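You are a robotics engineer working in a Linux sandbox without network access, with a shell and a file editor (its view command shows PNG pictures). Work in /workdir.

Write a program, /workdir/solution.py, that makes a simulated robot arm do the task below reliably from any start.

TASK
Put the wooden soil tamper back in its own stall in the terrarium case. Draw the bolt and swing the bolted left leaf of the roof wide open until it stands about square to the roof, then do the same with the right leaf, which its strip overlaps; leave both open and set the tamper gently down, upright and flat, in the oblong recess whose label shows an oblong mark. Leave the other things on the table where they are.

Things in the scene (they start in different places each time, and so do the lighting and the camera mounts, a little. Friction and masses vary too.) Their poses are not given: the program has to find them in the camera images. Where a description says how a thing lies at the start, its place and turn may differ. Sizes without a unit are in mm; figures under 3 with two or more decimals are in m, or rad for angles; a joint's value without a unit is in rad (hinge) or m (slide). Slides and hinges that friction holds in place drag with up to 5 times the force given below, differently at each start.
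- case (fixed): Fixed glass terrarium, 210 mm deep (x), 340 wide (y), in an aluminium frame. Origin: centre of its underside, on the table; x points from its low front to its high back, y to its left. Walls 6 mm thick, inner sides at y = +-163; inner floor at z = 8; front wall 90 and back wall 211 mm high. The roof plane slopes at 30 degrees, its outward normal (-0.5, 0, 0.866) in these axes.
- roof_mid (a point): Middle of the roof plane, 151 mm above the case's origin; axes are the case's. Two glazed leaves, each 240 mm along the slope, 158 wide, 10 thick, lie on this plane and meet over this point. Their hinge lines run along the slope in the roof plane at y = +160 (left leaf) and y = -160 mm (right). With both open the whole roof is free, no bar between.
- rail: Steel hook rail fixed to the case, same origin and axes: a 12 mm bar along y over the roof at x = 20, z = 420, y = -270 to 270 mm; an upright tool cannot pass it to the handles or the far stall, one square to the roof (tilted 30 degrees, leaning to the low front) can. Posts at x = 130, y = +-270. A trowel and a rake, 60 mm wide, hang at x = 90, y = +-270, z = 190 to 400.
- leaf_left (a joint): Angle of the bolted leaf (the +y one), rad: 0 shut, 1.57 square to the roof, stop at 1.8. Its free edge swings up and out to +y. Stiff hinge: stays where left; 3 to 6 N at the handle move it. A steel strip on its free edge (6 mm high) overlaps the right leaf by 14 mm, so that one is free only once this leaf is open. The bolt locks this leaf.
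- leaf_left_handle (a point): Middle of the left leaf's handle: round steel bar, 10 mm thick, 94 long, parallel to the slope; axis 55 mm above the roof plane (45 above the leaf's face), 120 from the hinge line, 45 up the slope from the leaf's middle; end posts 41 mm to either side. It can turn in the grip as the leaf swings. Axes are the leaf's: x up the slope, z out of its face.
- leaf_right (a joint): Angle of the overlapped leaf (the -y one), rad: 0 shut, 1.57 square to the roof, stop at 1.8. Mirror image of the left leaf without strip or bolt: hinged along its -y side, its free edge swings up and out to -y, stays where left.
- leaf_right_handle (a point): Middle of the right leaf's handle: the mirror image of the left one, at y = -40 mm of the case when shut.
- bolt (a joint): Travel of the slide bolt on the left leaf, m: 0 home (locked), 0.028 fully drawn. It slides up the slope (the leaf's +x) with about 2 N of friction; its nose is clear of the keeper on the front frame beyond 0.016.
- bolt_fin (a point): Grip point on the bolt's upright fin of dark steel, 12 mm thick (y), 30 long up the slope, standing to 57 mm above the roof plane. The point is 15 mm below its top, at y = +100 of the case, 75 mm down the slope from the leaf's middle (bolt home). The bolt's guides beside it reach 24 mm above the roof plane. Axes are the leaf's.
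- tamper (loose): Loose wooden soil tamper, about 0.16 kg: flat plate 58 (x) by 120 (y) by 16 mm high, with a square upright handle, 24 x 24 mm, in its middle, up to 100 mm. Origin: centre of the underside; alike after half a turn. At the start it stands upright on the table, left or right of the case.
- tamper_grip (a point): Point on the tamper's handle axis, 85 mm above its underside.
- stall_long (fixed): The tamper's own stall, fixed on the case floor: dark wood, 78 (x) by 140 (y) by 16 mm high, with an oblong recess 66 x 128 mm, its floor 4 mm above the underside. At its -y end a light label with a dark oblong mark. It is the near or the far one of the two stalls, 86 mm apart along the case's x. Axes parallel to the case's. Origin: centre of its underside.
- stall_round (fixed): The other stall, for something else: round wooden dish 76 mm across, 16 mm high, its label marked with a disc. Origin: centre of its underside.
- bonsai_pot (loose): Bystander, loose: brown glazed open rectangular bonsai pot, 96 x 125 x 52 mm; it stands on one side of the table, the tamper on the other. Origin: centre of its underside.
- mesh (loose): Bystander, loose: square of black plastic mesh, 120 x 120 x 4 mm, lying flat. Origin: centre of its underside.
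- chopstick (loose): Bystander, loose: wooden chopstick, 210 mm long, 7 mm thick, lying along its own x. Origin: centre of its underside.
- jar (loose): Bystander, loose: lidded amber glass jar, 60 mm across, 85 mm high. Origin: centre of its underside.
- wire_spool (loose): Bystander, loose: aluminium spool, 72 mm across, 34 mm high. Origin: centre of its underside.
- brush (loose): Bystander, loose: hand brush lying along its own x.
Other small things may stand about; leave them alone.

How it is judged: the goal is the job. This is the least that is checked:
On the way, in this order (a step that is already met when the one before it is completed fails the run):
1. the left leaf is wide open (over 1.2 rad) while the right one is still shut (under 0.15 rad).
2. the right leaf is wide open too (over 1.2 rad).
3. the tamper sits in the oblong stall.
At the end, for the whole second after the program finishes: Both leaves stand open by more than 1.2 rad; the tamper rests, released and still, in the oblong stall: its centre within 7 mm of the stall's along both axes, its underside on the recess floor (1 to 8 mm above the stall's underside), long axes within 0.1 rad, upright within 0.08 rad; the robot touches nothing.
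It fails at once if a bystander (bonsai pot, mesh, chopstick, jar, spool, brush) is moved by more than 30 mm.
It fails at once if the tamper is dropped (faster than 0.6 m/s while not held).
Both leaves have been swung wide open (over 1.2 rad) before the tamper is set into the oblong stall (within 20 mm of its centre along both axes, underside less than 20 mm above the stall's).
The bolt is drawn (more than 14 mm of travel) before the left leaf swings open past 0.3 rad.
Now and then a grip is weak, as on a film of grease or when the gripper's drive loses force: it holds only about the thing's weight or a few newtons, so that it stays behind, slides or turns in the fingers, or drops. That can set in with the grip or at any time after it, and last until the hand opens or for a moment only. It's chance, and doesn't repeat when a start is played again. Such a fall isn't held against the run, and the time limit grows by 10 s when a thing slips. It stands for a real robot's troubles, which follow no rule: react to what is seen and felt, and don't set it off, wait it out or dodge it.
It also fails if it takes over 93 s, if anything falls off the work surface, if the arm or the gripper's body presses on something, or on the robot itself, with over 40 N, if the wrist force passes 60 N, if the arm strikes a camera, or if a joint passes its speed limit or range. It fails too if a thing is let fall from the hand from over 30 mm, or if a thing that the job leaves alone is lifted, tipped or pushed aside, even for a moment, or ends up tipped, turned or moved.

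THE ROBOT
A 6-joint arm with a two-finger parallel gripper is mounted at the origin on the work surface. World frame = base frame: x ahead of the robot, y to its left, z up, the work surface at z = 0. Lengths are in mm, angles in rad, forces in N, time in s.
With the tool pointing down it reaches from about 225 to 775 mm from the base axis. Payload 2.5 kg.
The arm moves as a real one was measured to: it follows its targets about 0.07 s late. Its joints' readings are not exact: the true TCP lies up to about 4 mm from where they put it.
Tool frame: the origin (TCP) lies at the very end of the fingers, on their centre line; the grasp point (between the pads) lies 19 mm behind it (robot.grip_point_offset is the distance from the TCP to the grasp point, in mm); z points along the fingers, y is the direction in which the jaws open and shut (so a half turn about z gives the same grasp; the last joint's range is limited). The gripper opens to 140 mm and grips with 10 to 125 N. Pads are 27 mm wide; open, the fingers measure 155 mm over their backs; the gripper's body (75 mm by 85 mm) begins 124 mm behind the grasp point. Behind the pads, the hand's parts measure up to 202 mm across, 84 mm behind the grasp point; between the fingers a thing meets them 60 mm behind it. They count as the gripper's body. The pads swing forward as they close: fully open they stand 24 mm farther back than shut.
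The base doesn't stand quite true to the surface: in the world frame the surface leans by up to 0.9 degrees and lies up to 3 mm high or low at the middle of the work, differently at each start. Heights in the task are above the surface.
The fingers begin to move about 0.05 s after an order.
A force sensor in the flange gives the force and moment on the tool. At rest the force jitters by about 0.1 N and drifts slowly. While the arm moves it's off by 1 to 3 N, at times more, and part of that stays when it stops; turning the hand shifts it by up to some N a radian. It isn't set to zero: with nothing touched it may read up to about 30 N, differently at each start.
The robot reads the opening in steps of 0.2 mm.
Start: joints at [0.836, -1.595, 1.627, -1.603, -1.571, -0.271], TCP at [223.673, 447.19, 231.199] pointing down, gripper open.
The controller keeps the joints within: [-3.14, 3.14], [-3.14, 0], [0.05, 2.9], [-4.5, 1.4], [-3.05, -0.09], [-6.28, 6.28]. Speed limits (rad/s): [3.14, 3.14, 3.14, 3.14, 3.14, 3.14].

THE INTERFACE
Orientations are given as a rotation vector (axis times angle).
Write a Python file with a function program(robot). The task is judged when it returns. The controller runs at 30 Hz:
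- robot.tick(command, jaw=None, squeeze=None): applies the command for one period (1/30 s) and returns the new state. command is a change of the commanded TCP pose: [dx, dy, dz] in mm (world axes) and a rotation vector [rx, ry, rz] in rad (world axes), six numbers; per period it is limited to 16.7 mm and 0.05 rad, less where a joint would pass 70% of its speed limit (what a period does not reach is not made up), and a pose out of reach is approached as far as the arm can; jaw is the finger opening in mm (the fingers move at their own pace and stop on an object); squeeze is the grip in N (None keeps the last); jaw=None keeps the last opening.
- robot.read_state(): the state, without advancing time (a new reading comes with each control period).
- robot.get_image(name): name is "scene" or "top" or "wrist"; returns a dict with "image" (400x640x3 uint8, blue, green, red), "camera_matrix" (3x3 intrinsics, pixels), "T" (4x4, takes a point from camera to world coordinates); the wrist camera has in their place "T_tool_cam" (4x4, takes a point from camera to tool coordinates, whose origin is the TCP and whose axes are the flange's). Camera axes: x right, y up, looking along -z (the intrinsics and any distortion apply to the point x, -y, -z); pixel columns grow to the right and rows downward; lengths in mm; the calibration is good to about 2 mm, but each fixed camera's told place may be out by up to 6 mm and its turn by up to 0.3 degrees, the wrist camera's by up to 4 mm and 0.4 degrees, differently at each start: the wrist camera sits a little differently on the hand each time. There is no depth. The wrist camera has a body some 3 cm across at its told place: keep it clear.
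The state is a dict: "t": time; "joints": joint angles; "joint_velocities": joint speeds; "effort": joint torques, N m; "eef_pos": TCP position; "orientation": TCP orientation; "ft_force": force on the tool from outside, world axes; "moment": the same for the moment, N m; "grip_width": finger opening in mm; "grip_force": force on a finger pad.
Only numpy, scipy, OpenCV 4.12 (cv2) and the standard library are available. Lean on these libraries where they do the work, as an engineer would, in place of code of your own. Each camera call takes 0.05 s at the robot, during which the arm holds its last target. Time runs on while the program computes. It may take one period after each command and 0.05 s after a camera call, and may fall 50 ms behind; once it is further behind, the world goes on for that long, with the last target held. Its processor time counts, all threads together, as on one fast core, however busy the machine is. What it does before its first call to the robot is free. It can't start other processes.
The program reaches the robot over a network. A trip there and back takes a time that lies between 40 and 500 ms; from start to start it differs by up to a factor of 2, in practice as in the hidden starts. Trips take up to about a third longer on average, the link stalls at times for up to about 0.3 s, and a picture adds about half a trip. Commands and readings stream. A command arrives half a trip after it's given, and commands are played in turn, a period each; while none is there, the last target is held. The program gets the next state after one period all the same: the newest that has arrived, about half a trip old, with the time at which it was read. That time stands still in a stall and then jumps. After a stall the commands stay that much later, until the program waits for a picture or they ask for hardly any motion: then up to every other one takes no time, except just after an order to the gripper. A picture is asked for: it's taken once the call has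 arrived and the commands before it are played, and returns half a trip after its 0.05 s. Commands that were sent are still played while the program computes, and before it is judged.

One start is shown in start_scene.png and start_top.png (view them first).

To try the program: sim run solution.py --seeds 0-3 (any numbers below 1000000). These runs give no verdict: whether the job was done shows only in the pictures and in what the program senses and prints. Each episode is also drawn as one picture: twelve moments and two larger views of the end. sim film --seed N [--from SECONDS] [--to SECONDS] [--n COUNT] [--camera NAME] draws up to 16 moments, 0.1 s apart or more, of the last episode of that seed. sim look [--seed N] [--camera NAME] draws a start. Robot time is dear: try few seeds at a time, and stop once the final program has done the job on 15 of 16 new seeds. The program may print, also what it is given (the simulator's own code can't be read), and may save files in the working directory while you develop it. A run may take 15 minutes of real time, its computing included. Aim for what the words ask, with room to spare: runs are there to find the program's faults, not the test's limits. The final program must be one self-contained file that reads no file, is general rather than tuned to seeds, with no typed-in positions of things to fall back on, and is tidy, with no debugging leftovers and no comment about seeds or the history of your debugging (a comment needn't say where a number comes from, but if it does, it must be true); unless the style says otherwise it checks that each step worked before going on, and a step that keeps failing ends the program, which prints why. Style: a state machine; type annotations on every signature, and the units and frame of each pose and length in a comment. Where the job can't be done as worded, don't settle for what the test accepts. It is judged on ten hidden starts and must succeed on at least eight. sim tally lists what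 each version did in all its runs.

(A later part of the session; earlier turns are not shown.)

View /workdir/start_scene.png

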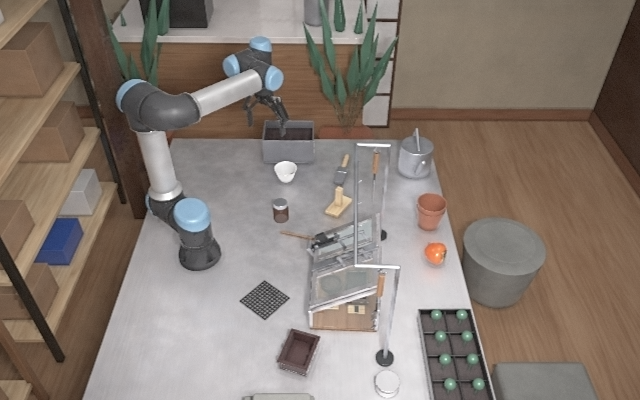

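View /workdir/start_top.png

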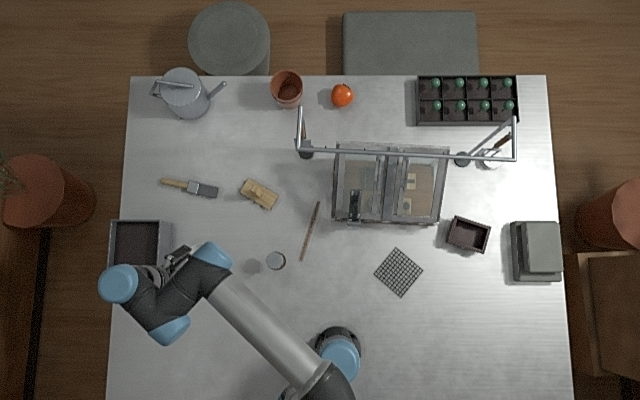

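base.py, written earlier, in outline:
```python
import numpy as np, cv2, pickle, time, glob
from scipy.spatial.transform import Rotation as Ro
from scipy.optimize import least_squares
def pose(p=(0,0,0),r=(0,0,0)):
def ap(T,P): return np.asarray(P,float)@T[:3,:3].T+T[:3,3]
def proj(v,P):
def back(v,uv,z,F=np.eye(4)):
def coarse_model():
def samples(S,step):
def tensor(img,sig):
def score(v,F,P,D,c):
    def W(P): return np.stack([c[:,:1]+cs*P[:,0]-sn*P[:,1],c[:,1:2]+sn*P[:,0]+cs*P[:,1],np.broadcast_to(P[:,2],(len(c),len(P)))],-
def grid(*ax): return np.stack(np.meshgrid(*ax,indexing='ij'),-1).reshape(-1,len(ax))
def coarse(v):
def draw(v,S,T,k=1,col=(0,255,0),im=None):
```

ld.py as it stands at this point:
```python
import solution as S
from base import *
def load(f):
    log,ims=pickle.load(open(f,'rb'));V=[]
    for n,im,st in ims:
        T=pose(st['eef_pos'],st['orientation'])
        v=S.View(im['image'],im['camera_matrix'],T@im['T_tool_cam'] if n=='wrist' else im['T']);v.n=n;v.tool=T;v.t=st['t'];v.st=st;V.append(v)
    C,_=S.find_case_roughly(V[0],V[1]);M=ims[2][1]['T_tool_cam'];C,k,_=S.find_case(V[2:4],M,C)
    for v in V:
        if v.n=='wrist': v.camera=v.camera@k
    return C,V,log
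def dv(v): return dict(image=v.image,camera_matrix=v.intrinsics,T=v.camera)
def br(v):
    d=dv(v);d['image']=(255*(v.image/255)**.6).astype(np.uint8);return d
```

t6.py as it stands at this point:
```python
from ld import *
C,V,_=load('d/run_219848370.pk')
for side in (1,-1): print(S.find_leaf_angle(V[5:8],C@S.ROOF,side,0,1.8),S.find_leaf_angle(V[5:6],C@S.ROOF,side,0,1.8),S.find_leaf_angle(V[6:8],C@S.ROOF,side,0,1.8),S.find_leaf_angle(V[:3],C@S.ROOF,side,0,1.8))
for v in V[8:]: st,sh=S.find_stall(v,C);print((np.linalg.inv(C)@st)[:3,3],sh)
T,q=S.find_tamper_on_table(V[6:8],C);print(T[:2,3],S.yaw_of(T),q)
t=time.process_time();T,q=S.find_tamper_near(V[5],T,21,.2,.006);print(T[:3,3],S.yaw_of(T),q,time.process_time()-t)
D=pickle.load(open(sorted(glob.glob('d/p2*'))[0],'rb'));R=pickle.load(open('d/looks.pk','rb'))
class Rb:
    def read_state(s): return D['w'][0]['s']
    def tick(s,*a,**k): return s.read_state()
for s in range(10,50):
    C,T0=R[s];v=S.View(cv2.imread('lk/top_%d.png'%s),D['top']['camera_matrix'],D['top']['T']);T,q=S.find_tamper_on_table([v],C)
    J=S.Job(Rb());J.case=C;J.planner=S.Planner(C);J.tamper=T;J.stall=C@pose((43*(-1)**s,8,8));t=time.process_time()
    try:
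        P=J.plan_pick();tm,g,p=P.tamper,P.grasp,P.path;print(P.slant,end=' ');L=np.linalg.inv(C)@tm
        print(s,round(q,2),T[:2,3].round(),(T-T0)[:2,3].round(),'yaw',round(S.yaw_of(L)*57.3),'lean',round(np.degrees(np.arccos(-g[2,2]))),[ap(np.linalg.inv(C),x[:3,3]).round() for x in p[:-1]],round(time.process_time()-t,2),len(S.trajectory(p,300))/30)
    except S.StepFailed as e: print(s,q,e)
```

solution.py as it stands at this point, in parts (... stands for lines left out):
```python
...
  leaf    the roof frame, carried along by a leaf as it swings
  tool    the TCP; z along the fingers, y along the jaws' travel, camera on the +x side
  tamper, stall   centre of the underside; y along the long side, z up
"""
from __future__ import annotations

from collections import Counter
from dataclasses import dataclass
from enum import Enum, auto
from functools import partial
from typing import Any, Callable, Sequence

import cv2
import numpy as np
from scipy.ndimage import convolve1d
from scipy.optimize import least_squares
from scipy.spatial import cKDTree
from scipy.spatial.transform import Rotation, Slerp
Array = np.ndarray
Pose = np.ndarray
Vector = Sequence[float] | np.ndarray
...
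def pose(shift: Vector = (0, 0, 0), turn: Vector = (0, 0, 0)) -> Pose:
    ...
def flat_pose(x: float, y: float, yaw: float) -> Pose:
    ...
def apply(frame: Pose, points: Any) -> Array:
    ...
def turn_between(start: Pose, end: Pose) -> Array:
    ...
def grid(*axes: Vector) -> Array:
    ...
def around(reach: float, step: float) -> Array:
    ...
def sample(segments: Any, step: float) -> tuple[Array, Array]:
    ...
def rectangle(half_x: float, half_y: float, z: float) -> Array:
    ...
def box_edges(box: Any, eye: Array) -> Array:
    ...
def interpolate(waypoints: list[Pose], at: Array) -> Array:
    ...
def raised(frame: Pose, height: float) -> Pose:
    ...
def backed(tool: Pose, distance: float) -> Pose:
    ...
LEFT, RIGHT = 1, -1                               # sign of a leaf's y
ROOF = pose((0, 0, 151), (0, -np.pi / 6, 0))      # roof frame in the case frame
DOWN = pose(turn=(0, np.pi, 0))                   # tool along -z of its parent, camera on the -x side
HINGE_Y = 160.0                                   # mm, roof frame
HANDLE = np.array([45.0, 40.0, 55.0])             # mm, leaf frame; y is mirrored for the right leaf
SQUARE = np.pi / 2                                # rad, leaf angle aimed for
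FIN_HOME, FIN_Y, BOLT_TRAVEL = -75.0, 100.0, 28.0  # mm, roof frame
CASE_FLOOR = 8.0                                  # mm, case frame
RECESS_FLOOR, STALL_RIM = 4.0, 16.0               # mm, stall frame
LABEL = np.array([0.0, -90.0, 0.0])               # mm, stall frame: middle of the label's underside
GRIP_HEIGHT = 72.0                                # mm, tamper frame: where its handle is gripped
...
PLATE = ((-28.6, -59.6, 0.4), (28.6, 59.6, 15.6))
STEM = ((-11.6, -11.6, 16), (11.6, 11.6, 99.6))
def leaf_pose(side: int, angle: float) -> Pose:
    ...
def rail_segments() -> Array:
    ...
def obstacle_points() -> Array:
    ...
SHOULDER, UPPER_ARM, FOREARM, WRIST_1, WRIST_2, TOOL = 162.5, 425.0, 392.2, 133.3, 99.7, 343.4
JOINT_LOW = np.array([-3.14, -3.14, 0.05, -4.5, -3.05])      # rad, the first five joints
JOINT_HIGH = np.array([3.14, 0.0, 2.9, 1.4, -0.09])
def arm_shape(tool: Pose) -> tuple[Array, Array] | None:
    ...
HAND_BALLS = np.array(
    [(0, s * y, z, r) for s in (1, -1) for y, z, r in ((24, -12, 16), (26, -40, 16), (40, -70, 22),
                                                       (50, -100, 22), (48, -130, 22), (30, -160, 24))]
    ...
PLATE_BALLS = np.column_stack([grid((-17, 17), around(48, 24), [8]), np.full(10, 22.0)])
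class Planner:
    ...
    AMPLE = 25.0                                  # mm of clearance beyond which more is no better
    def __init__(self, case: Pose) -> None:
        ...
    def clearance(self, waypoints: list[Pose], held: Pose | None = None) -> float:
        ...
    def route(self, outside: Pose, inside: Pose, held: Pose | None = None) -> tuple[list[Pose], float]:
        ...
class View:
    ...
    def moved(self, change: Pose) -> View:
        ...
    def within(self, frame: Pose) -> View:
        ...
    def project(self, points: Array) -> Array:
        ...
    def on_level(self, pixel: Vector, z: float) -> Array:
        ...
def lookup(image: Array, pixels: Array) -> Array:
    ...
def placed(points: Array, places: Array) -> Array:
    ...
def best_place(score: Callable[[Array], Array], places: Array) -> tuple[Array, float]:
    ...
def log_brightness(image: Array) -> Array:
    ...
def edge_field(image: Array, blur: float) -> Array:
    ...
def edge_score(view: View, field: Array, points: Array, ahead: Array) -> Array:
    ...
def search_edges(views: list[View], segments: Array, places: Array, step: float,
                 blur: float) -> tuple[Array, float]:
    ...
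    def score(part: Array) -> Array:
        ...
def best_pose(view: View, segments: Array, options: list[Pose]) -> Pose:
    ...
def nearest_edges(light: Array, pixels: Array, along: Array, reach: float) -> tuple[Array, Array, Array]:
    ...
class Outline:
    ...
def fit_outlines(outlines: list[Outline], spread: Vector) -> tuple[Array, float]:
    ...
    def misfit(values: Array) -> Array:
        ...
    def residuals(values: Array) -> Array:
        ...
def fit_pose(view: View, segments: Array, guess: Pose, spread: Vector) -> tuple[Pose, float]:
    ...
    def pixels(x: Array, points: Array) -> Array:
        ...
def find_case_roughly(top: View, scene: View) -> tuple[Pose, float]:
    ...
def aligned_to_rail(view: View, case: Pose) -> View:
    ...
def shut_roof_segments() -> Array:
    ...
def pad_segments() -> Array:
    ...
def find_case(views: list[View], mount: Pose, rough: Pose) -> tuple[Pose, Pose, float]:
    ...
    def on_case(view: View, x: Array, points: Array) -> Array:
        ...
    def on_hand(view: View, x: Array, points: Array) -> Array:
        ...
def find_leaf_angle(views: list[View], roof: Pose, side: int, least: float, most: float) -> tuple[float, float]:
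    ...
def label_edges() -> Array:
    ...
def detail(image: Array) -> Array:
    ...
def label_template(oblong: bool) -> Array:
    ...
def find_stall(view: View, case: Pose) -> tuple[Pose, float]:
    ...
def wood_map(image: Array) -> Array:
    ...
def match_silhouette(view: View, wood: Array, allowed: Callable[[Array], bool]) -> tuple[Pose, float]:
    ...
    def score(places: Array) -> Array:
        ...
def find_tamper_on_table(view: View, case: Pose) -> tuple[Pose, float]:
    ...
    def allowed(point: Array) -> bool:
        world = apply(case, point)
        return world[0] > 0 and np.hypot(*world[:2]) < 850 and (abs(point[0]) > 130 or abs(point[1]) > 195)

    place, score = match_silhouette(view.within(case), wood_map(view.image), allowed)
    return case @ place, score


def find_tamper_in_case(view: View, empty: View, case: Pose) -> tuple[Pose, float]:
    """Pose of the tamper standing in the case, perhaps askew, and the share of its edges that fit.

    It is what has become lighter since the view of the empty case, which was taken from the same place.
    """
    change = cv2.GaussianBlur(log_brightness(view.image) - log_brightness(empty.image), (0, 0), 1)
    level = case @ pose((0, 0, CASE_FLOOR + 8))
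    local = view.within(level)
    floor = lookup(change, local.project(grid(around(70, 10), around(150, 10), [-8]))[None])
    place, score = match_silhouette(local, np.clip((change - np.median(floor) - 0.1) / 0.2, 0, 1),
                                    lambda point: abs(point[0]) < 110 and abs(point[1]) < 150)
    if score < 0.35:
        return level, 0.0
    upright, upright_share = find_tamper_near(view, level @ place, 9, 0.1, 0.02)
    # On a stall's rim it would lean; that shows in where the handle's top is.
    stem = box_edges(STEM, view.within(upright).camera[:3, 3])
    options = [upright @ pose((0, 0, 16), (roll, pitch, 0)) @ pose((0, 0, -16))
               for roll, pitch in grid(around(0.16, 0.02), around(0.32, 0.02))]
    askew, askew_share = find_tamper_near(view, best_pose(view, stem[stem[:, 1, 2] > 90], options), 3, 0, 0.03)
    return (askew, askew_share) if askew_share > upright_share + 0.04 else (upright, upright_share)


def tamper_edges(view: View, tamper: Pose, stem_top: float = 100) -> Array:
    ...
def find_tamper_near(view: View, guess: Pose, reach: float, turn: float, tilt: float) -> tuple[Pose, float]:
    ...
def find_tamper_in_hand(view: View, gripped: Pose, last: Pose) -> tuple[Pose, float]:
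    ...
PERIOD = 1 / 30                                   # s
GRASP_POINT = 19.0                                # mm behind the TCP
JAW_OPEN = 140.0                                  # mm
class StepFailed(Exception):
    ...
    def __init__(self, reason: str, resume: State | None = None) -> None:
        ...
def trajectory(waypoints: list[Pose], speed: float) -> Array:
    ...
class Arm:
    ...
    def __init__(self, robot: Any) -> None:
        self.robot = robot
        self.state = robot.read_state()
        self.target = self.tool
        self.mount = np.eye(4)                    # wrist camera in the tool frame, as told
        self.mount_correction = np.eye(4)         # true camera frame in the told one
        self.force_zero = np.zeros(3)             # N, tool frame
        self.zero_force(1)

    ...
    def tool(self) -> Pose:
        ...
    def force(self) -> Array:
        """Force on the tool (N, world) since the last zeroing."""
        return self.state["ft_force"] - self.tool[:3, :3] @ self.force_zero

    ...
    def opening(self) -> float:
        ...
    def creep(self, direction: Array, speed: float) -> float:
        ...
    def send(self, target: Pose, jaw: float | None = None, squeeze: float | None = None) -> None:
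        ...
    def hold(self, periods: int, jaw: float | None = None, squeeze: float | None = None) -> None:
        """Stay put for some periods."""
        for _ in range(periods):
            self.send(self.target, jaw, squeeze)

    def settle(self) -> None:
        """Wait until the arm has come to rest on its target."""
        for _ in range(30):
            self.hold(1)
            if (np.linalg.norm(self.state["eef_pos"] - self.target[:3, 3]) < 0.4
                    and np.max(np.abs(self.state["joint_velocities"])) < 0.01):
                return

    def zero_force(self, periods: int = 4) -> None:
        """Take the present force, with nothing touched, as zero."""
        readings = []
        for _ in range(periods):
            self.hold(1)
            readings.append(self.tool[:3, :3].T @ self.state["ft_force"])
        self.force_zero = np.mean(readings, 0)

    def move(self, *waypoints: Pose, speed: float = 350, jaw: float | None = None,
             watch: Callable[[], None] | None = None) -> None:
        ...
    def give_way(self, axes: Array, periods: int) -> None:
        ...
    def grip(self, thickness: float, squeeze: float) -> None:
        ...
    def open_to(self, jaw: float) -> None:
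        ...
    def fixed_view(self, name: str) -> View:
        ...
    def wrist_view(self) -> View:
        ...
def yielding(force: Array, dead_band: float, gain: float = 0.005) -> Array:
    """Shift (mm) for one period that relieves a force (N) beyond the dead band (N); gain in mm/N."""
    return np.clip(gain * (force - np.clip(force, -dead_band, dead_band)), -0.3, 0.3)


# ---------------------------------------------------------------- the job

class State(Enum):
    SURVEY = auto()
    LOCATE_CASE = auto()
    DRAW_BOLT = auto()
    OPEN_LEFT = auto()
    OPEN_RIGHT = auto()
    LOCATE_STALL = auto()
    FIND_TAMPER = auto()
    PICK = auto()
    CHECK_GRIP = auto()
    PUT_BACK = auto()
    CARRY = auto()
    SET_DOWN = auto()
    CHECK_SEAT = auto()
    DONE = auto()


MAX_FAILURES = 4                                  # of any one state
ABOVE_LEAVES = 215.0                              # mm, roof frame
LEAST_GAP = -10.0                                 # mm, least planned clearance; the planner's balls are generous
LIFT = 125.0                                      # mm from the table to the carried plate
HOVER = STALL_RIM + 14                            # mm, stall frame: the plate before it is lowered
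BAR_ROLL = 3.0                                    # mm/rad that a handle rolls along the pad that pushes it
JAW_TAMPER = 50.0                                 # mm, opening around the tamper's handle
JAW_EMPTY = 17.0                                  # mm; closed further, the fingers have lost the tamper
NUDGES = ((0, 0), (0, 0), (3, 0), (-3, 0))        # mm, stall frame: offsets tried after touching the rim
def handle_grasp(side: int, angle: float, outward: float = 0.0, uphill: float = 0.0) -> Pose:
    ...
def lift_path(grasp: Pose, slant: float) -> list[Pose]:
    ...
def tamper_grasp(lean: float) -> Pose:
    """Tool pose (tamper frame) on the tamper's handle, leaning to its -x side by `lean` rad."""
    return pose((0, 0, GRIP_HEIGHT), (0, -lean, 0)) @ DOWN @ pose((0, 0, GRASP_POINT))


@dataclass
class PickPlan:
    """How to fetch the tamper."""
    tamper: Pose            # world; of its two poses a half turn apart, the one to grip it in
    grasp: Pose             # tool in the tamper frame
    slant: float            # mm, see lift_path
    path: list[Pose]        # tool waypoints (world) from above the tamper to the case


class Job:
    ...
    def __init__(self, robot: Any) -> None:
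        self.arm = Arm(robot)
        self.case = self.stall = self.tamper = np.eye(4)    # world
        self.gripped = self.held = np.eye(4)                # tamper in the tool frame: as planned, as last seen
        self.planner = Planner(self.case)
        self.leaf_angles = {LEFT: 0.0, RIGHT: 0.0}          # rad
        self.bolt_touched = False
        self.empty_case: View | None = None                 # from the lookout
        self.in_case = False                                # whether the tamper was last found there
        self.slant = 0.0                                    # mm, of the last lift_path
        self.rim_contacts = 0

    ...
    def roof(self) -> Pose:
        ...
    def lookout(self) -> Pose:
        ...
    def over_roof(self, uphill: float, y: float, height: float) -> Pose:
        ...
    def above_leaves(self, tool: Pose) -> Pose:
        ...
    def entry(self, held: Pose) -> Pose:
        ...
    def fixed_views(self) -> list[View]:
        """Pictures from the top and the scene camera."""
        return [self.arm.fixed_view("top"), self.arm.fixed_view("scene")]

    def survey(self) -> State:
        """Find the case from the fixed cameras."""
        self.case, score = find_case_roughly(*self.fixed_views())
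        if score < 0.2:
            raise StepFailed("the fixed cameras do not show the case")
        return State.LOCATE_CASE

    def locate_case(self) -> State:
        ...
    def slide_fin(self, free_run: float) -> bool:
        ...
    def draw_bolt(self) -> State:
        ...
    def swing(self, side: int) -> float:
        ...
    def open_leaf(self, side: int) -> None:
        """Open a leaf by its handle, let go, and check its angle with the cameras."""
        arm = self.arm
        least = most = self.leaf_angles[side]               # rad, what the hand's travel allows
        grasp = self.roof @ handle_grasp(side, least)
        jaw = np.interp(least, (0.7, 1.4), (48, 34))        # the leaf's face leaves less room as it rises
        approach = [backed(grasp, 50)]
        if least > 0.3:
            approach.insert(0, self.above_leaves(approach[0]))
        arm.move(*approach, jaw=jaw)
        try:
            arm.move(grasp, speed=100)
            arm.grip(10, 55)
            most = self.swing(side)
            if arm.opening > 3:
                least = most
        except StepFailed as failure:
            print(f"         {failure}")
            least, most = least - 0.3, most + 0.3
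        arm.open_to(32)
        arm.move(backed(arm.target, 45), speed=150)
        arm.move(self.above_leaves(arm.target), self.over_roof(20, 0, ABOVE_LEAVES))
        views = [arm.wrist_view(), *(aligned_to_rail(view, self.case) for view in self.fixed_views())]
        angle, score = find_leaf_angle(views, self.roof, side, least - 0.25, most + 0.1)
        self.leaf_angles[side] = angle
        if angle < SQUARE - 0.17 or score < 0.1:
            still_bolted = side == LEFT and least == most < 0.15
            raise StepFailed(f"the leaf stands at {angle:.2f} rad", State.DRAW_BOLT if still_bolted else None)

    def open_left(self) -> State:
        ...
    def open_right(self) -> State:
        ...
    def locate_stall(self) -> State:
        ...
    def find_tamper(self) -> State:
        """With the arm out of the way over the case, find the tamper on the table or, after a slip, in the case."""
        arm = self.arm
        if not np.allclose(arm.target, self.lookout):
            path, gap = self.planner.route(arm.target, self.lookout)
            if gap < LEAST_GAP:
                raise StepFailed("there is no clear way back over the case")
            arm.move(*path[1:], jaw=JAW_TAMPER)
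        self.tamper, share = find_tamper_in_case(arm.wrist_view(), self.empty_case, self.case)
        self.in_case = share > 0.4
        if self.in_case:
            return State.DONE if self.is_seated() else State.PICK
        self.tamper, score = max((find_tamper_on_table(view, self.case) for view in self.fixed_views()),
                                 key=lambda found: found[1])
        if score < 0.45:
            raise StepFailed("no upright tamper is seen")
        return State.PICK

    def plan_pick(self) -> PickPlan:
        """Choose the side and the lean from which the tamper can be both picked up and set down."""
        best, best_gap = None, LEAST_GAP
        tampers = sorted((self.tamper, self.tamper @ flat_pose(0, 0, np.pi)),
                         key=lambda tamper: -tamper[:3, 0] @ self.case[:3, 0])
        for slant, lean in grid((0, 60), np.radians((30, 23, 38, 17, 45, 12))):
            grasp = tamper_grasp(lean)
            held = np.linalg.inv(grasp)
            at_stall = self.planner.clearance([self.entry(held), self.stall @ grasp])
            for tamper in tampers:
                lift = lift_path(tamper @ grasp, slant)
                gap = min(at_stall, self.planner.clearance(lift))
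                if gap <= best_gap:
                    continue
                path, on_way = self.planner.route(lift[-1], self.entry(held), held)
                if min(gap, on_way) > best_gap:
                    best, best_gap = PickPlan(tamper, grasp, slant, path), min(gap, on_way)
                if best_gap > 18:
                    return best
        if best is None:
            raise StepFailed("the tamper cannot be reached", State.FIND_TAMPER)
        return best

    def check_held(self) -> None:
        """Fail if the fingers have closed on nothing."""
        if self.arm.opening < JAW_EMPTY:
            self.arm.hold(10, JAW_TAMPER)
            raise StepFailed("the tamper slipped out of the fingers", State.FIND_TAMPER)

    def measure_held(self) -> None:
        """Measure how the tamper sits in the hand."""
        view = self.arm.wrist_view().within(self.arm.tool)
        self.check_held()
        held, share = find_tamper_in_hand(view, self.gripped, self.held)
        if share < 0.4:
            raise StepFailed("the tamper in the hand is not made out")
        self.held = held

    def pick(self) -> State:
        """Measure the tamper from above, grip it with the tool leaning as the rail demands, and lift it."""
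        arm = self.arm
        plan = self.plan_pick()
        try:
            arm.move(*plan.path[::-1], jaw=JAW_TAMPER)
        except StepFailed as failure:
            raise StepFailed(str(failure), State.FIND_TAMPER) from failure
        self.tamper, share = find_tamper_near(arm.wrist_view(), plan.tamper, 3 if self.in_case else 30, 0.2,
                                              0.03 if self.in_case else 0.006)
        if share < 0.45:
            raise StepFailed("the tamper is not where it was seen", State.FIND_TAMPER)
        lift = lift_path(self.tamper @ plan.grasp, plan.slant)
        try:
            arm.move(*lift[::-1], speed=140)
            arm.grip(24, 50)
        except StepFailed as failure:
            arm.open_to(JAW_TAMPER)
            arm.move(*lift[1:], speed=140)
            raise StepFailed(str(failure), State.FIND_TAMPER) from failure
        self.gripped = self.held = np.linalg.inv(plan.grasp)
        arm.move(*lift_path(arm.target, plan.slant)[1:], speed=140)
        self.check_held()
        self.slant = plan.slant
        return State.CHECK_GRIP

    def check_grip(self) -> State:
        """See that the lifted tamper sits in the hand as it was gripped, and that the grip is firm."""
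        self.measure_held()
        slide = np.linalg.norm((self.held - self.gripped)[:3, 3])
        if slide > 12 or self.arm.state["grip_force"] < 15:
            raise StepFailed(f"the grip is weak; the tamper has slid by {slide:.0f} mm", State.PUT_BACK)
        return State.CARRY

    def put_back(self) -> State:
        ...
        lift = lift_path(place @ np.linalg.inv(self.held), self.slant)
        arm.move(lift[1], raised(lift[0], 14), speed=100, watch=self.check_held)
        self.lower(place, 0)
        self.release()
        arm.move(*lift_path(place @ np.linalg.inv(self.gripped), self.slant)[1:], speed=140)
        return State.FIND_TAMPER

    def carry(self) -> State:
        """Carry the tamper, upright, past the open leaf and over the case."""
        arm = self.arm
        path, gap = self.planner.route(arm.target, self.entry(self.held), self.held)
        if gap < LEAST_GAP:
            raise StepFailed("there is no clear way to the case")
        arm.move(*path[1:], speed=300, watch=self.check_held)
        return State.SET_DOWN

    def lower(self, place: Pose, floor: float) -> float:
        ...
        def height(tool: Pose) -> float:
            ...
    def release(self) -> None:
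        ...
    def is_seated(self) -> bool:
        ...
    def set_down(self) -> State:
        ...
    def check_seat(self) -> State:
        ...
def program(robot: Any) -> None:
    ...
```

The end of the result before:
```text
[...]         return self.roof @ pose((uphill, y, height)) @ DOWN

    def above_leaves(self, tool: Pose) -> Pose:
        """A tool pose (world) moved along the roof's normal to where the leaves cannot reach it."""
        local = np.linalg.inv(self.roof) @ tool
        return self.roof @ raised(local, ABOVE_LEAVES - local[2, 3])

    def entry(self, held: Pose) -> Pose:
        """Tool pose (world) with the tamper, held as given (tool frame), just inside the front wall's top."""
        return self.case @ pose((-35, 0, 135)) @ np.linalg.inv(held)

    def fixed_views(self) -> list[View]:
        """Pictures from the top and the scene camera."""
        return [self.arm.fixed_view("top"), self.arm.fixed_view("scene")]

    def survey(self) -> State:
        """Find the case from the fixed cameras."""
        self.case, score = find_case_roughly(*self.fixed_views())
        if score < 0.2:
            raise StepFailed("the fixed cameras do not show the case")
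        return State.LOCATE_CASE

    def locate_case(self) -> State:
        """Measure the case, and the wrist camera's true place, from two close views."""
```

```bash
cd /workdir; python3 - <<'E'
from base import *
for f in sorted(glob.glob('d/run_22*')):
    log,_=pickle.load(open(f,'rb'));S=[l[3] for l in log if l[3]['grip_width']>30]
    R=Ro.from_rotvec([s['orientation'] for s in S]).as_matrix();F=np.array([s['ft_force'] for s in S]);Ft=np.einsum('nji,nj->ni',R,F)
    w=[]
    for X in (F-F[0],F-R@Ft[0]):
        u=X[0].copy();m=0
        for x in X: m=max(m,np.linalg.norm(x-u));u+=.03*(x-u)
        w.append(round(m,1))
    print(F[0].round(1),'range world',np.ptp(F,axis=0).round(1),'tool',np.ptp(Ft,axis=0).round(1),'guard peak world/tool',w)
E
```

```text
[-0.2 -1.5 -6.5] range world [ 9.8 10.   7. ] tool [11.7 12.   9.1] guard peak world/tool [np.float64(6.0), np.float64(5.8)]
[2.2 0.6 0.2] range world [7.7 7.7 9.6] tool [ 9.3  6.7 11.5] guard peak world/tool [np.float64(7.1), np.float64(7.0)]
[ 0.8 -4.6 -2.2] range world [11.3 15.4  8.9] tool [ 9.3 10.4  9.5] guard peak world/tool [np.float64(5.2), np.float64(5.5)]
[-3.1  4.4 -4.3] range world [ 8.7 11.6  8.9] tool [ 7.3 11.9  9.7] guard peak world/tool [np.float64(4.6), np.float64(5.0)]
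[-0.4 -1.3  2.2] range world [ 9.  15.6  6.4] tool [ 6.9 13.7  6.9] guard peak world/tool [np.float64(10.5), np.float64(10.7)]
[-1.9 -5.1  5.1] range world [6.7 9.3 7.3] tool [11.7 11.1 12.3] guard peak world/tool [np.float64(4.8), np.float64(5.2)]
[ 1.8 -2.7  0.9] range world [6.3 7.9 6.8] tool [8.2 9.9 7.4] guard peak world/tool [np.float64(4.6), np.float64(4.5)]
[ 2.8 -1.4 -2.1] range world [4.9 6.9 6.3] tool [6.1 8.8 7.3] guard peak world/tool [np.float64(3.8), np.float64(4.1)]
[-5.5  5.2 -2. ] range world [ 5.7 12.   6. ] tool [12.2 17.9 10.8] guard peak world/tool [np.float64(7.6), np.float64(9.1)]
[-3.1  4.4 -4.3] range world [ 9.9 11.6  8.7] tool [ 7.8 10.5  8.8] guard peak world/tool [np.float64(4.8), np.float64(5.5)]
[-1.9 -4.9 -8.6] range world [9.9 7.3 7.8] tool [11.4 13.4  9.8] guard peak world/tool [np.float64(5.7), np.float64(11.4)]
[ 2.9  2.4 -1.2] range world [7.5 8.9 5.6] tool [13.4  7.6  8.3] guard peak world/tool [np.float64(4.9), np.float64(6.0)]
```

```bash
cd /workdir; cat > e8.py <<'E'
exec(open('ed.py').read())
rep('''        self.force_zero = np.zeros(3)             # N, tool frame
        self.zero_force(1)
''','''        self.force_zero = self.state["ft_force"]  # N, world
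''')
rep("self.tool[:3, :3] @ self.force_zero","self.force_zero")
rep("def zero_force(self, periods: int = 4)","def zero_force(self)")
rep('''        for _ in range(periods):
            self.hold(1)
            readings.append(self.tool[:3, :3].T @ self.state["ft_force"])''','''        for _ in range(4):
            self.hold(1)
            readings.append(self.state["ft_force"])''')
save()
E
python3 e8.py; sim run solution.py --seeds 1000-1007 | grep -v " s  [A-Z_]*$\|printed:" | cut -c1-170
```

```text
seed 1000: ran (57.75 s, 0.84 s of it while the program computed)
  peaks (forces smoothed over 0.04 s; joint_speed as a share of its limit): {'wrist_N': 22.24, 'joint_speed': 0.53}
     56.4 s  Done: leaves at 1.57 and 1.56 rad, tamper at (-2.4, 0.7, 5.2) mm in its stall.
seed 1001: ran (57.28 s, 0.99 s of it while the program computed)
  peaks (forces smoothed over 0.04 s; joint_speed as a share of its limit): {'wrist_N': 25.24, 'joint_speed': 0.52}
     55.9 s  Done: leaves at 1.56 and 1.56 rad, tamper at (1.4, 0.0, 3.3) mm in its stall.
seed 1002: ran (57.89 s, 1.03 s of it while the program computed)
  peaks (forces smoothed over 0.04 s; joint_speed as a share of its limit): {'wrist_N': 27.01, 'joint_speed': 0.52}
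     56.5 s  Done: leaves at 1.63 and 1.56 rad, tamper at (0.1, -0.1, 3.6) mm in its stall.
seed 1003: ran (55.65 s, 0.95 s of it while the program computed)
  peaks (forces smoothed over 0.04 s; joint_speed as a share of its limit): {'wrist_N': 24.81, 'joint_speed': 0.51}
     54.3 s  Done: leaves at 1.56 and 1.56 rad, tamper at (-1.6, -0.5, 4.9) mm in its stall.
seed 1004: stopped at 44.93 s: the arm or the gripper's body pressed on something with over 40 N (gripper body on leaf_right_c3) (44.93 s, 1.17 s of it while the program 
  peaks (forces smoothed over 0.04 s; joint_speed as a share of its limit): {'wrist_N': 49.07, 'joint_speed': 0.52}
             the hand met something on its way
seed 1005: ran (56.58 s, 0.9 s of it while the program computed)
  peaks (forces smoothed over 0.04 s; joint_speed as a share of its limit): {'wrist_N': 19.37, 'joint_speed': 0.52}
     55.2 s  Done: leaves at 1.56 and 1.56 rad, tamper at (0.1, 0.3, 3.2) mm in its stall.
seed 1006: ran (56.69 s, 0.93 s of it while the program computed)
  peaks (forces smoothed over 0.04 s; joint_speed as a share of its limit): {'wrist_N': 22.73, 'joint_speed': 0.52}
     55.4 s  Done: leaves at 1.58 and 1.56 rad, tamper at (-2.2, 0.6, 4.5) mm in its stall.
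seed 1007: ran (55.24 s, 0.92 s of it while the program computed)
  peaks (forces smoothed over 0.04 s; joint_speed as a share of its limit): {'wrist_N': 22.28, 'joint_speed': 0.51}
     53.9 s  Done: leaves at 1.56 and 1.57 rad, tamper at (-2.2, -0.6, 4.7) mm in its stall.
seed 1000 drawn, picture: /workdir/pics/film_26_1000.png
seed 1001 drawn, picture: /workdir/pics/film_26_1001.png
seed 1002 drawn, picture: /workdir/pics/film_26_1002.png
seed 1003 drawn, picture: /workdir/pics/film_26_1003.png
seed 1004 drawn, picture: /workdir/pics/film_26_1004.png
seed 1005 drawn, picture: /workdir/pics/film_26_1005.png
seed 1006 drawn, picture: /workdir/pics/film_26_1006.png
seed 1007 drawn, picture: /workdir/pics/film_26_1007.png
8 run
```

```bash
cd /workdir; sim film --seed 1004 --from 41.5 --to 44.9 --n 12 --camera top; sim film --seed 1004 --from 41.5 --to 44.9 --n 12 --camera scene; sim look --seed 1004 --camera top
```

View /workdir/pics/film_26_1004.png

```text
picture: /workdir/pics/part_0_1004.png
picture: /workdir/pics/part_1_1004.png
picture: /workdir/pics/look_49.png
```

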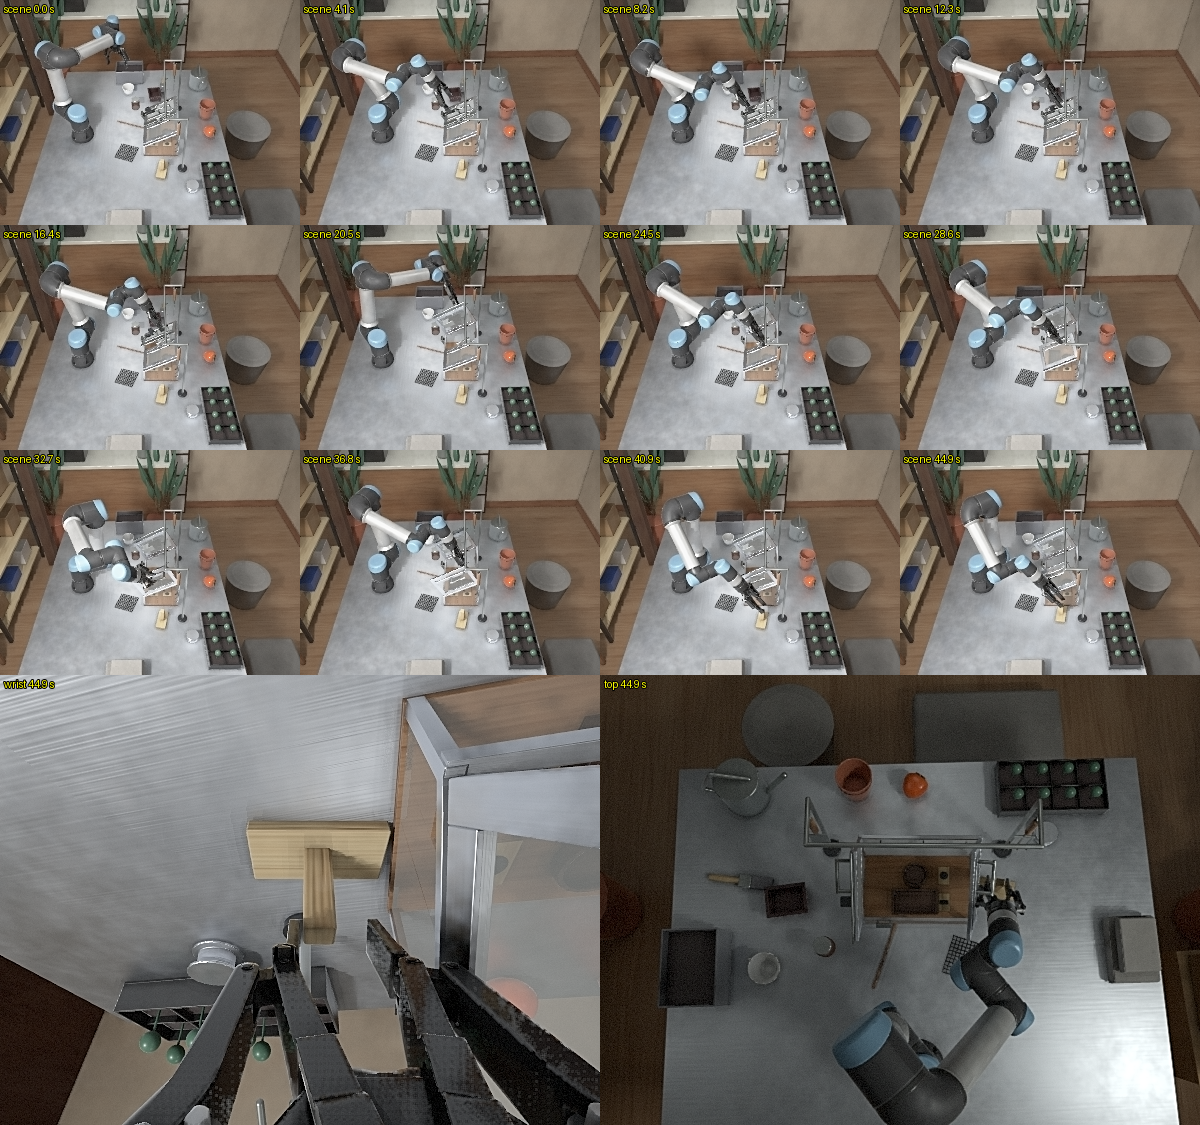

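```bash
cd /workdir; cat > e9.py <<'E'
exec(open('ed.py').read())
rep("def find_tamper_in_case(",'''def find_bare_spots(top: View, case: Pose, side: float) -> Array:
    """Points (mm, case frame) on one side (sign of y) of the case around which the table shows nothing."""
    light = cv2.GaussianBlur(log_brightness(top.image), (0, 0), 1.2)
    slope = np.hypot(cv2.Sobel(light, -1, 1, 0, scale=1 / 8), cv2.Sobel(light, -1, 0, 1, scale=1 / 8))
    spots = grid(np.arange(-300, 1, 20), side * np.arange(300, 561, 20), [0])
    disc = grid(around(96, 4), around(96, 4), [0])
    disc = disc[np.hypot(*disc[:, :2].T) <= 96]
    clutter = lookup(slope, top.within(case).project(spots[:, None] + disc)).max(1)
    return spots[clutter < min(0.04, 1.5 * clutter.min() + 0.005)]


def find_tamper_in_case(''')
rep("LEAST_GAP = -10.0                                 # mm, least planned clearance; the planner's balls are generous",
"""LEAST_GAP = 5.0                                   # mm, clearance below which no path is taken
GOOD_GAP = 18.0                                   # mm, clearance at which the search for a grasp ends""")
rep('''    path: list[Pose]        # tool waypoints (world) from above the tamper to the case
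''','''    path: list[Pose]        # tool waypoints (world) from above the tamper to the case
    gap: float              # mm, least clearance
    aside: Array | None = None      # mm, world: shift to a roomier place, if it cannot go straight to the stall
''')
rep("    CARRY = auto()","    SET_ASIDE = auto()\n    CARRY = auto()")
rep("        self.slant = 0.0                                    # mm, of the last lift_path\n",
"""        self.plan: PickPlan | None = None
        self.gap_wanted = 12.0                              # mm, for a grasp that leads straight to the stall
""")
rep('''        return [self.arm.fixed_view("top"), self.arm.fixed_view("scene")]''','''        return [aligned_to_rail(self.arm.fixed_view(name), self.case) for name in ("top", "scene")]''')
rep('"""Pictures from the top and the scene camera."""','"""Pictures from the top and the scene camera, lined up with the measured case."""')
rep("find_case_roughly(*self.fixed_views())",'find_case_roughly(self.arm.fixed_view("top"), self.arm.fixed_view("scene"))')
rep("*(aligned_to_rail(view, self.case) for view in self.fixed_views())]","*self.fixed_views()]")
between("    def plan_pick(","    def check_held",'''    def plan_fetch(self, tamper: Pose) -> PickPlan | None:
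        """The side and lean from which a tamper at this pose can best be both picked up and set in its stall."""
        best, best_gap = None, LEAST_GAP
        alike = sorted((tamper, tamper @ flat_pose(0, 0, np.pi)), key=lambda one: -one[:3, 0] @ self.case[:3, 0])
        for slant, lean in grid((0, 60), np.radians((30, 23, 38, 17, 45, 12))):
            grasp = tamper_grasp(lean)
            held = np.linalg.inv(grasp)
            at_stall = self.planner.clearance([self.entry(held), self.stall @ grasp])
            for one in alike:
                lift = lift_path(one @ grasp, slant)
                gap = min(at_stall, self.planner.clearance(lift))
                if gap <= best_gap:
                    continue
                path, on_way = self.planner.route(lift[-1], self.entry(held), held)
                if min(gap, on_way) > best_gap:
                    best_gap = min(gap, on_way)
                    best = PickPlan(one, grasp, slant, path, best_gap)
                if best_gap > GOOD_GAP:
                    return best
        return best

    def plan_aside(self) -> PickPlan | None:
        """A grasp, from any side, and a bare spot of table from which the tamper can then be fetched."""
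        planner, here = self.planner, self.tamper[:3, 3]
        side = np.sign(apply(np.linalg.inv(self.case), here)[1])
        shifts = apply(self.case, find_bare_spots(self.fixed_views()[0], self.case, side)) - here
        grasps = [flat_pose(0, 0, turn) @ tamper_grasp(lean)
                  for lean, turn in grid(np.radians((30, 20, 42)), np.arange(4) * np.pi / 2)]
        options = []
        for grasp in grasps:
            lift = lift_path(self.tamper @ grasp, 60)
            gap = planner.clearance(lift)
            if gap > LEAST_GAP:
                path, on_way = planner.route(lift[-1], self.lookout)
                options.append(PickPlan(self.tamper, grasp, 60, path, min(gap, on_way)))
        options.sort(key=lambda option: -min(option.gap, GOOD_GAP))
        for shift in sorted(shifts, key=np.linalg.norm)[:24:3]:
            spot = pose(shift) @ self.tamper
            fetch = self.plan_fetch(spot)
            if fetch is None or fetch.gap < GOOD_GAP:
                continue
            for option in options:
                drop = lift_path(spot @ option.grasp, 0)[::-1]
                gap = planner.clearance([option.path[0], *drop], np.linalg.inv(option.grasp))
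                if min(option.gap, gap, planner.route(drop[0], self.lookout)[1]) > LEAST_GAP:
                    return replace(option, aside=shift)
        return None

    def plan_pick(self) -> PickPlan:
        """Fetch the tamper straight to its stall if there is room for that, else set it aside first."""
        plan = self.plan_fetch(self.tamper)
        if not self.in_case and (plan is None or plan.gap < self.gap_wanted):
            plan = self.plan_aside() or plan
        if plan is None:
            raise StepFailed("the tamper cannot be reached", State.FIND_TAMPER)
        return plan

''')
rep("import dataclass","import dataclass, replace")
rep("plan = self.plan_pick()","plan = self.plan = self.plan_pick()")
rep('''        lift = lift_path(self.tamper @ plan.grasp, plan.slant)
        try:''','''        lift = lift_path(self.tamper @ plan.grasp, plan.slant)
        if self.planner.clearance(lift) < LEAST_GAP:
            self.gap_wanted = plan.gap + 1
            raise StepFailed("seen from close by, there is too little room for this grasp", State.FIND_TAMPER)
        try:''')
rep("        self.slant = plan.slant\n","")
between("        return State.CARRY\n","    def carry(",'''        return State.CARRY if self.plan.aside is None else State.SET_ASIDE

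    def stand_at(self, place: Pose, slant: float) -> None:
        """Stand the tamper at a place (world), coming down a lift_path of that `slant` (mm), and withdraw."""
        lift = lift_path(place @ np.linalg.inv(self.held), slant)
        self.arm.move(lift[2], lift[1], raised(lift[0], 14), speed=140, watch=self.check_held)
        self.lower(place, 0)
        self.release()
        self.arm.move(*lift_path(place @ self.plan.grasp, slant)[1:], speed=140)

    def put_back(self) -> State:
        """Stand the tamper where it was, to grip it anew."""
        self.stand_at(self.tamper, self.plan.slant)
        return State.FIND_TAMPER

    def set_aside(self) -> State:
        """Stand the tamper where there is room for the grasp that the stall needs."""
        self.stand_at(pose(self.plan.aside) @ self.tamper, 0)
        return State.FIND_TAMPER

''')
# the planned grasp is now kept in the plan
rep("self.gripped = self.held = np.eye(4)                # tamper in the tool frame: as planned, as last seen","self.held = np.eye(4)                               # the tamper in the tool frame, as last seen")
rep("self.gripped = self.held = np.linalg.inv(plan.grasp)","self.held = np.linalg.inv(plan.grasp)")
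rep("find_tamper_in_hand(view, self.gripped, self.held)","find_tamper_in_hand(view, np.linalg.inv(self.plan.grasp), self.held)")
rep("np.linalg.norm((self.held - self.gripped)[:3, 3])","np.linalg.norm((self.plan.grasp @ self.held)[:3, 3])")
rep('''            path, gap = self.planner.route(arm.target, self.lookout)
            if gap < LEAST_GAP:''','''            path, gap = self.planner.route(arm.target, self.lookout)
            if gap < 0:''')
rep('''        if gap < LEAST_GAP:
            raise StepFailed("there is no clear way to the case")''','''        if gap < 0:
            raise StepFailed("there is no clear way to the case", State.PUT_BACK)''')
rep("clearance below which no path is taken","clearance below which no grasp is tried")
save()
E
python3 e9.py; for s in $(seq 50 129); do f=$(sim look --seed $s --camera top | awk '{print $2}'); mv $f lk/top_$s.png; done; cp pics/look_49.png lk/top_1004.png
cat > t14.py <<'E'
from ld import *
D=pickle.load(open(sorted(glob.glob('d/p2*'))[0],'rb'))
class Rb:
    def read_state(s): return D['w'][0]['s']
    def tick(s,*a,**k): return s.read_state()
o=[];ns=[]
for s in [1004]+list(range(10,130)):
    v=S.View(cv2.imread('lk/top_%d.png'%s),D['top']['camera_matrix'],D['top']['T']);C,sc=S.find_case_roughly(v,v);T,q=S.find_tamper_on_table(v,C)
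    J=S.Job(Rb());J.case=C;J.planner=S.Planner(C);J.tamper=T;J.stall=C@pose((43,8,8));J.fixed_views=lambda:[v];t=time.process_time();L=np.linalg.inv(C)@T
    sp=S.find_bare_spots(v,C,np.sign(L[1,3]));ns.append(len(sp))
    if q<.6 or sc<.35: print('weak',s,sc,q)
    f=J.plan_fetch(T)
    if f is None or f.gap<18:
        try: P=J.plan_pick();r=(round(P.gap),P.aside)
        except S.StepFailed as e: r=e;P=None
        print(s,L[:2,3].round(),round(np.arctan2(L[1,0],L[0,0]),2),f and round(f.gap),len(sp),r,round(time.process_time()-t,1))
        im=v.image.copy()
        for u in v.project(ap(C,sp)): cv2.circle(im,tuple(u.astype(int)),1,(0,0,255),-1)
        if P is not None and P.aside is not None: draw(dv(v),S.rectangle(29,60,0),pose(P.aside)@T,im=im)
        o.append(im[60:340,100:580])
print(np.sort(ns)[:30])
while len(o)%4:o.append(o[0]*0)
cv2.imwrite('m.png',np.vstack([np.hstack(o[i:i+4]) for i in range(0,len(o),4)]))
E
python3 t14.py
```

View /workdir/m.png

```text
1004 [  12. -295.] -0.14 12 66 (12, None) 3.8
19 [ -3. 339.] 1.31 17 0 (17, None) 1.4
weak 24 0.5703992876520698 0.5142427682876587
49 [-99. 291.] 0.26 11 0 (11, None) 2.0
56 [-140. -261.] -0.34 13 28 (13, None) 2.0
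66 [  3. 339.] -0.18 16 0 (16, None) 1.8
70 [-38. 319.] 1.13 None 0 the tamper cannot be reached 1.3
83 [-10. 393.] 0.6 14 0 (14, None) 1.6
105 [ -8. 290.] 0.18 None 0 the tamper cannot be reached 1.5
[0 0 0 0 0 0 0 0 0 0 0 0 0 0 0 0 0 0 0 0 0 0 0 0 0 0 0 0 0 0]
```

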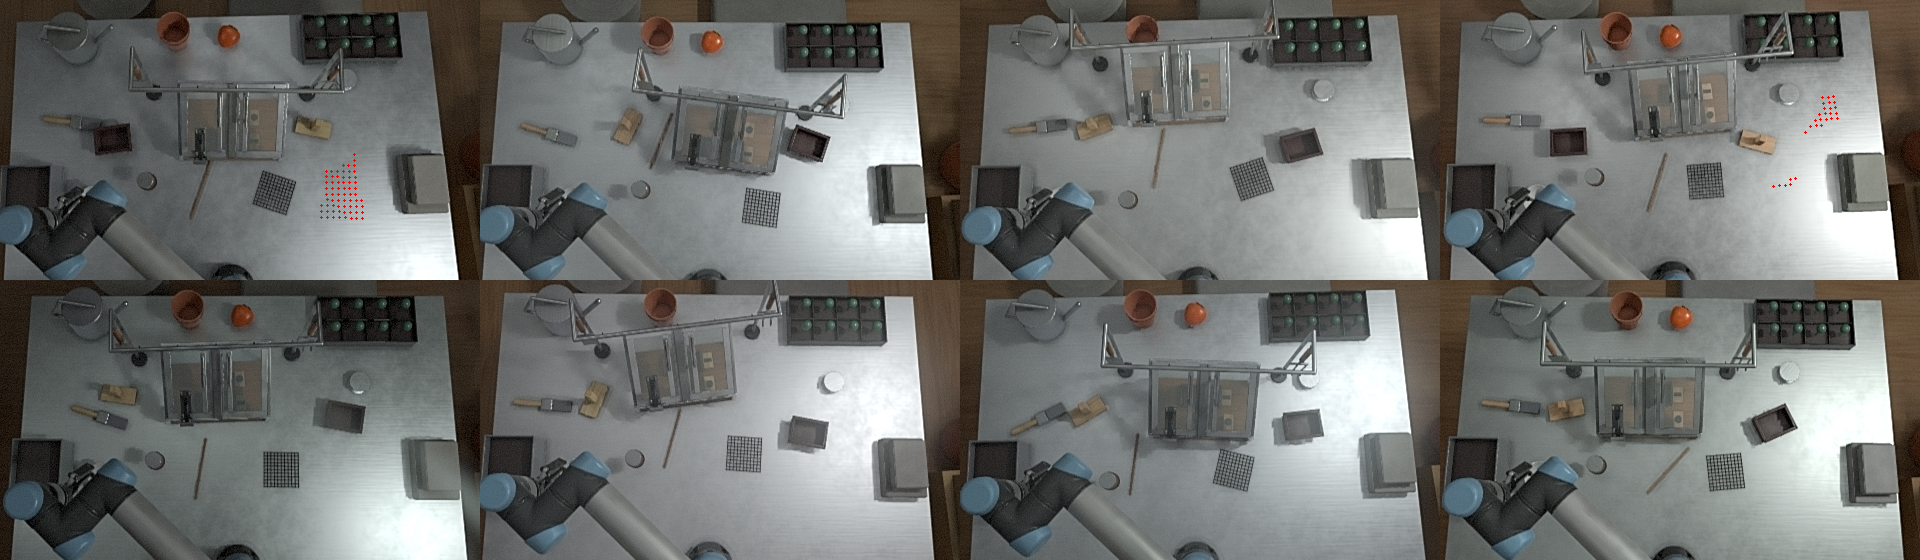

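View /workdir/pics/part_0_1004.png

```bash
cd /workdir; sim film --seed 1004 --from 40.5 --to 44.9 --n 16 --camera wrist; sim tally | tail -20
```

View /workdir/pics/part_2_1004.png

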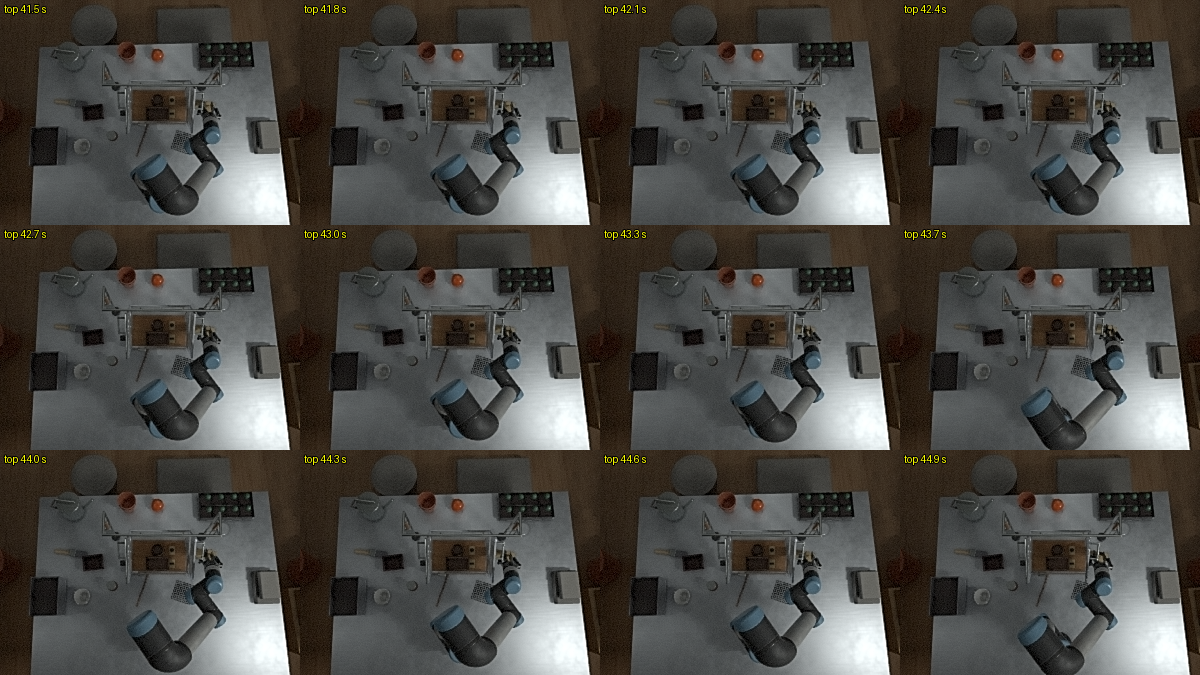

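```text
picture: /workdir/pics/part_2_1004.png
version 1, probe.py: 1 runs, on seeds 0; peak wrist force 1 N, highest fall 0 mm, largest shift of a thing to be left alone 0 mm
version 2, probe.py: 3 runs, on seeds 0-2; peak wrist force 3 N, highest fall 0 mm, largest shift of a thing to be left alone 0 mm
version 3, dev.py: 2 runs, on seeds 0-1; peak wrist force 36 N, highest fall 0 mm, largest shift of a thing to be left alone 0 mm
version 4, dev.py: 3 runs, on seeds 1-3; peak wrist force 38 N, highest fall 0 mm, largest shift of a thing to be left alone 0 mm
version 5, dev.py: 6 runs, on seeds 19,24,26,37,39,49; peak wrist force 27 N, highest fall 0 mm, largest shift of a thing to be left alone 0 mm
version 6, devA.py: 1 runs, on seeds 37; peak wrist force 27 N, highest fall 0 mm, largest shift of a thing to be left alone 0 mm
version 7, devB.py: 1 runs, on seeds 22; peak wrist force 20 N, highest fall 0 mm, largest shift of a thing to be left alone 0 mm
version 8, devC.py: 1 runs, on seeds 14; peak wrist force 22 N, highest fall 0 mm, largest shift of a thing to be left alone 0 mm
version 9, solution.py: 8 runs, on seeds 1000-1007; peak wrist force 49 N, highest fall 4 mm, largest shift of a thing to be left alone 0 mm
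The program as it stands hasn't run.
```

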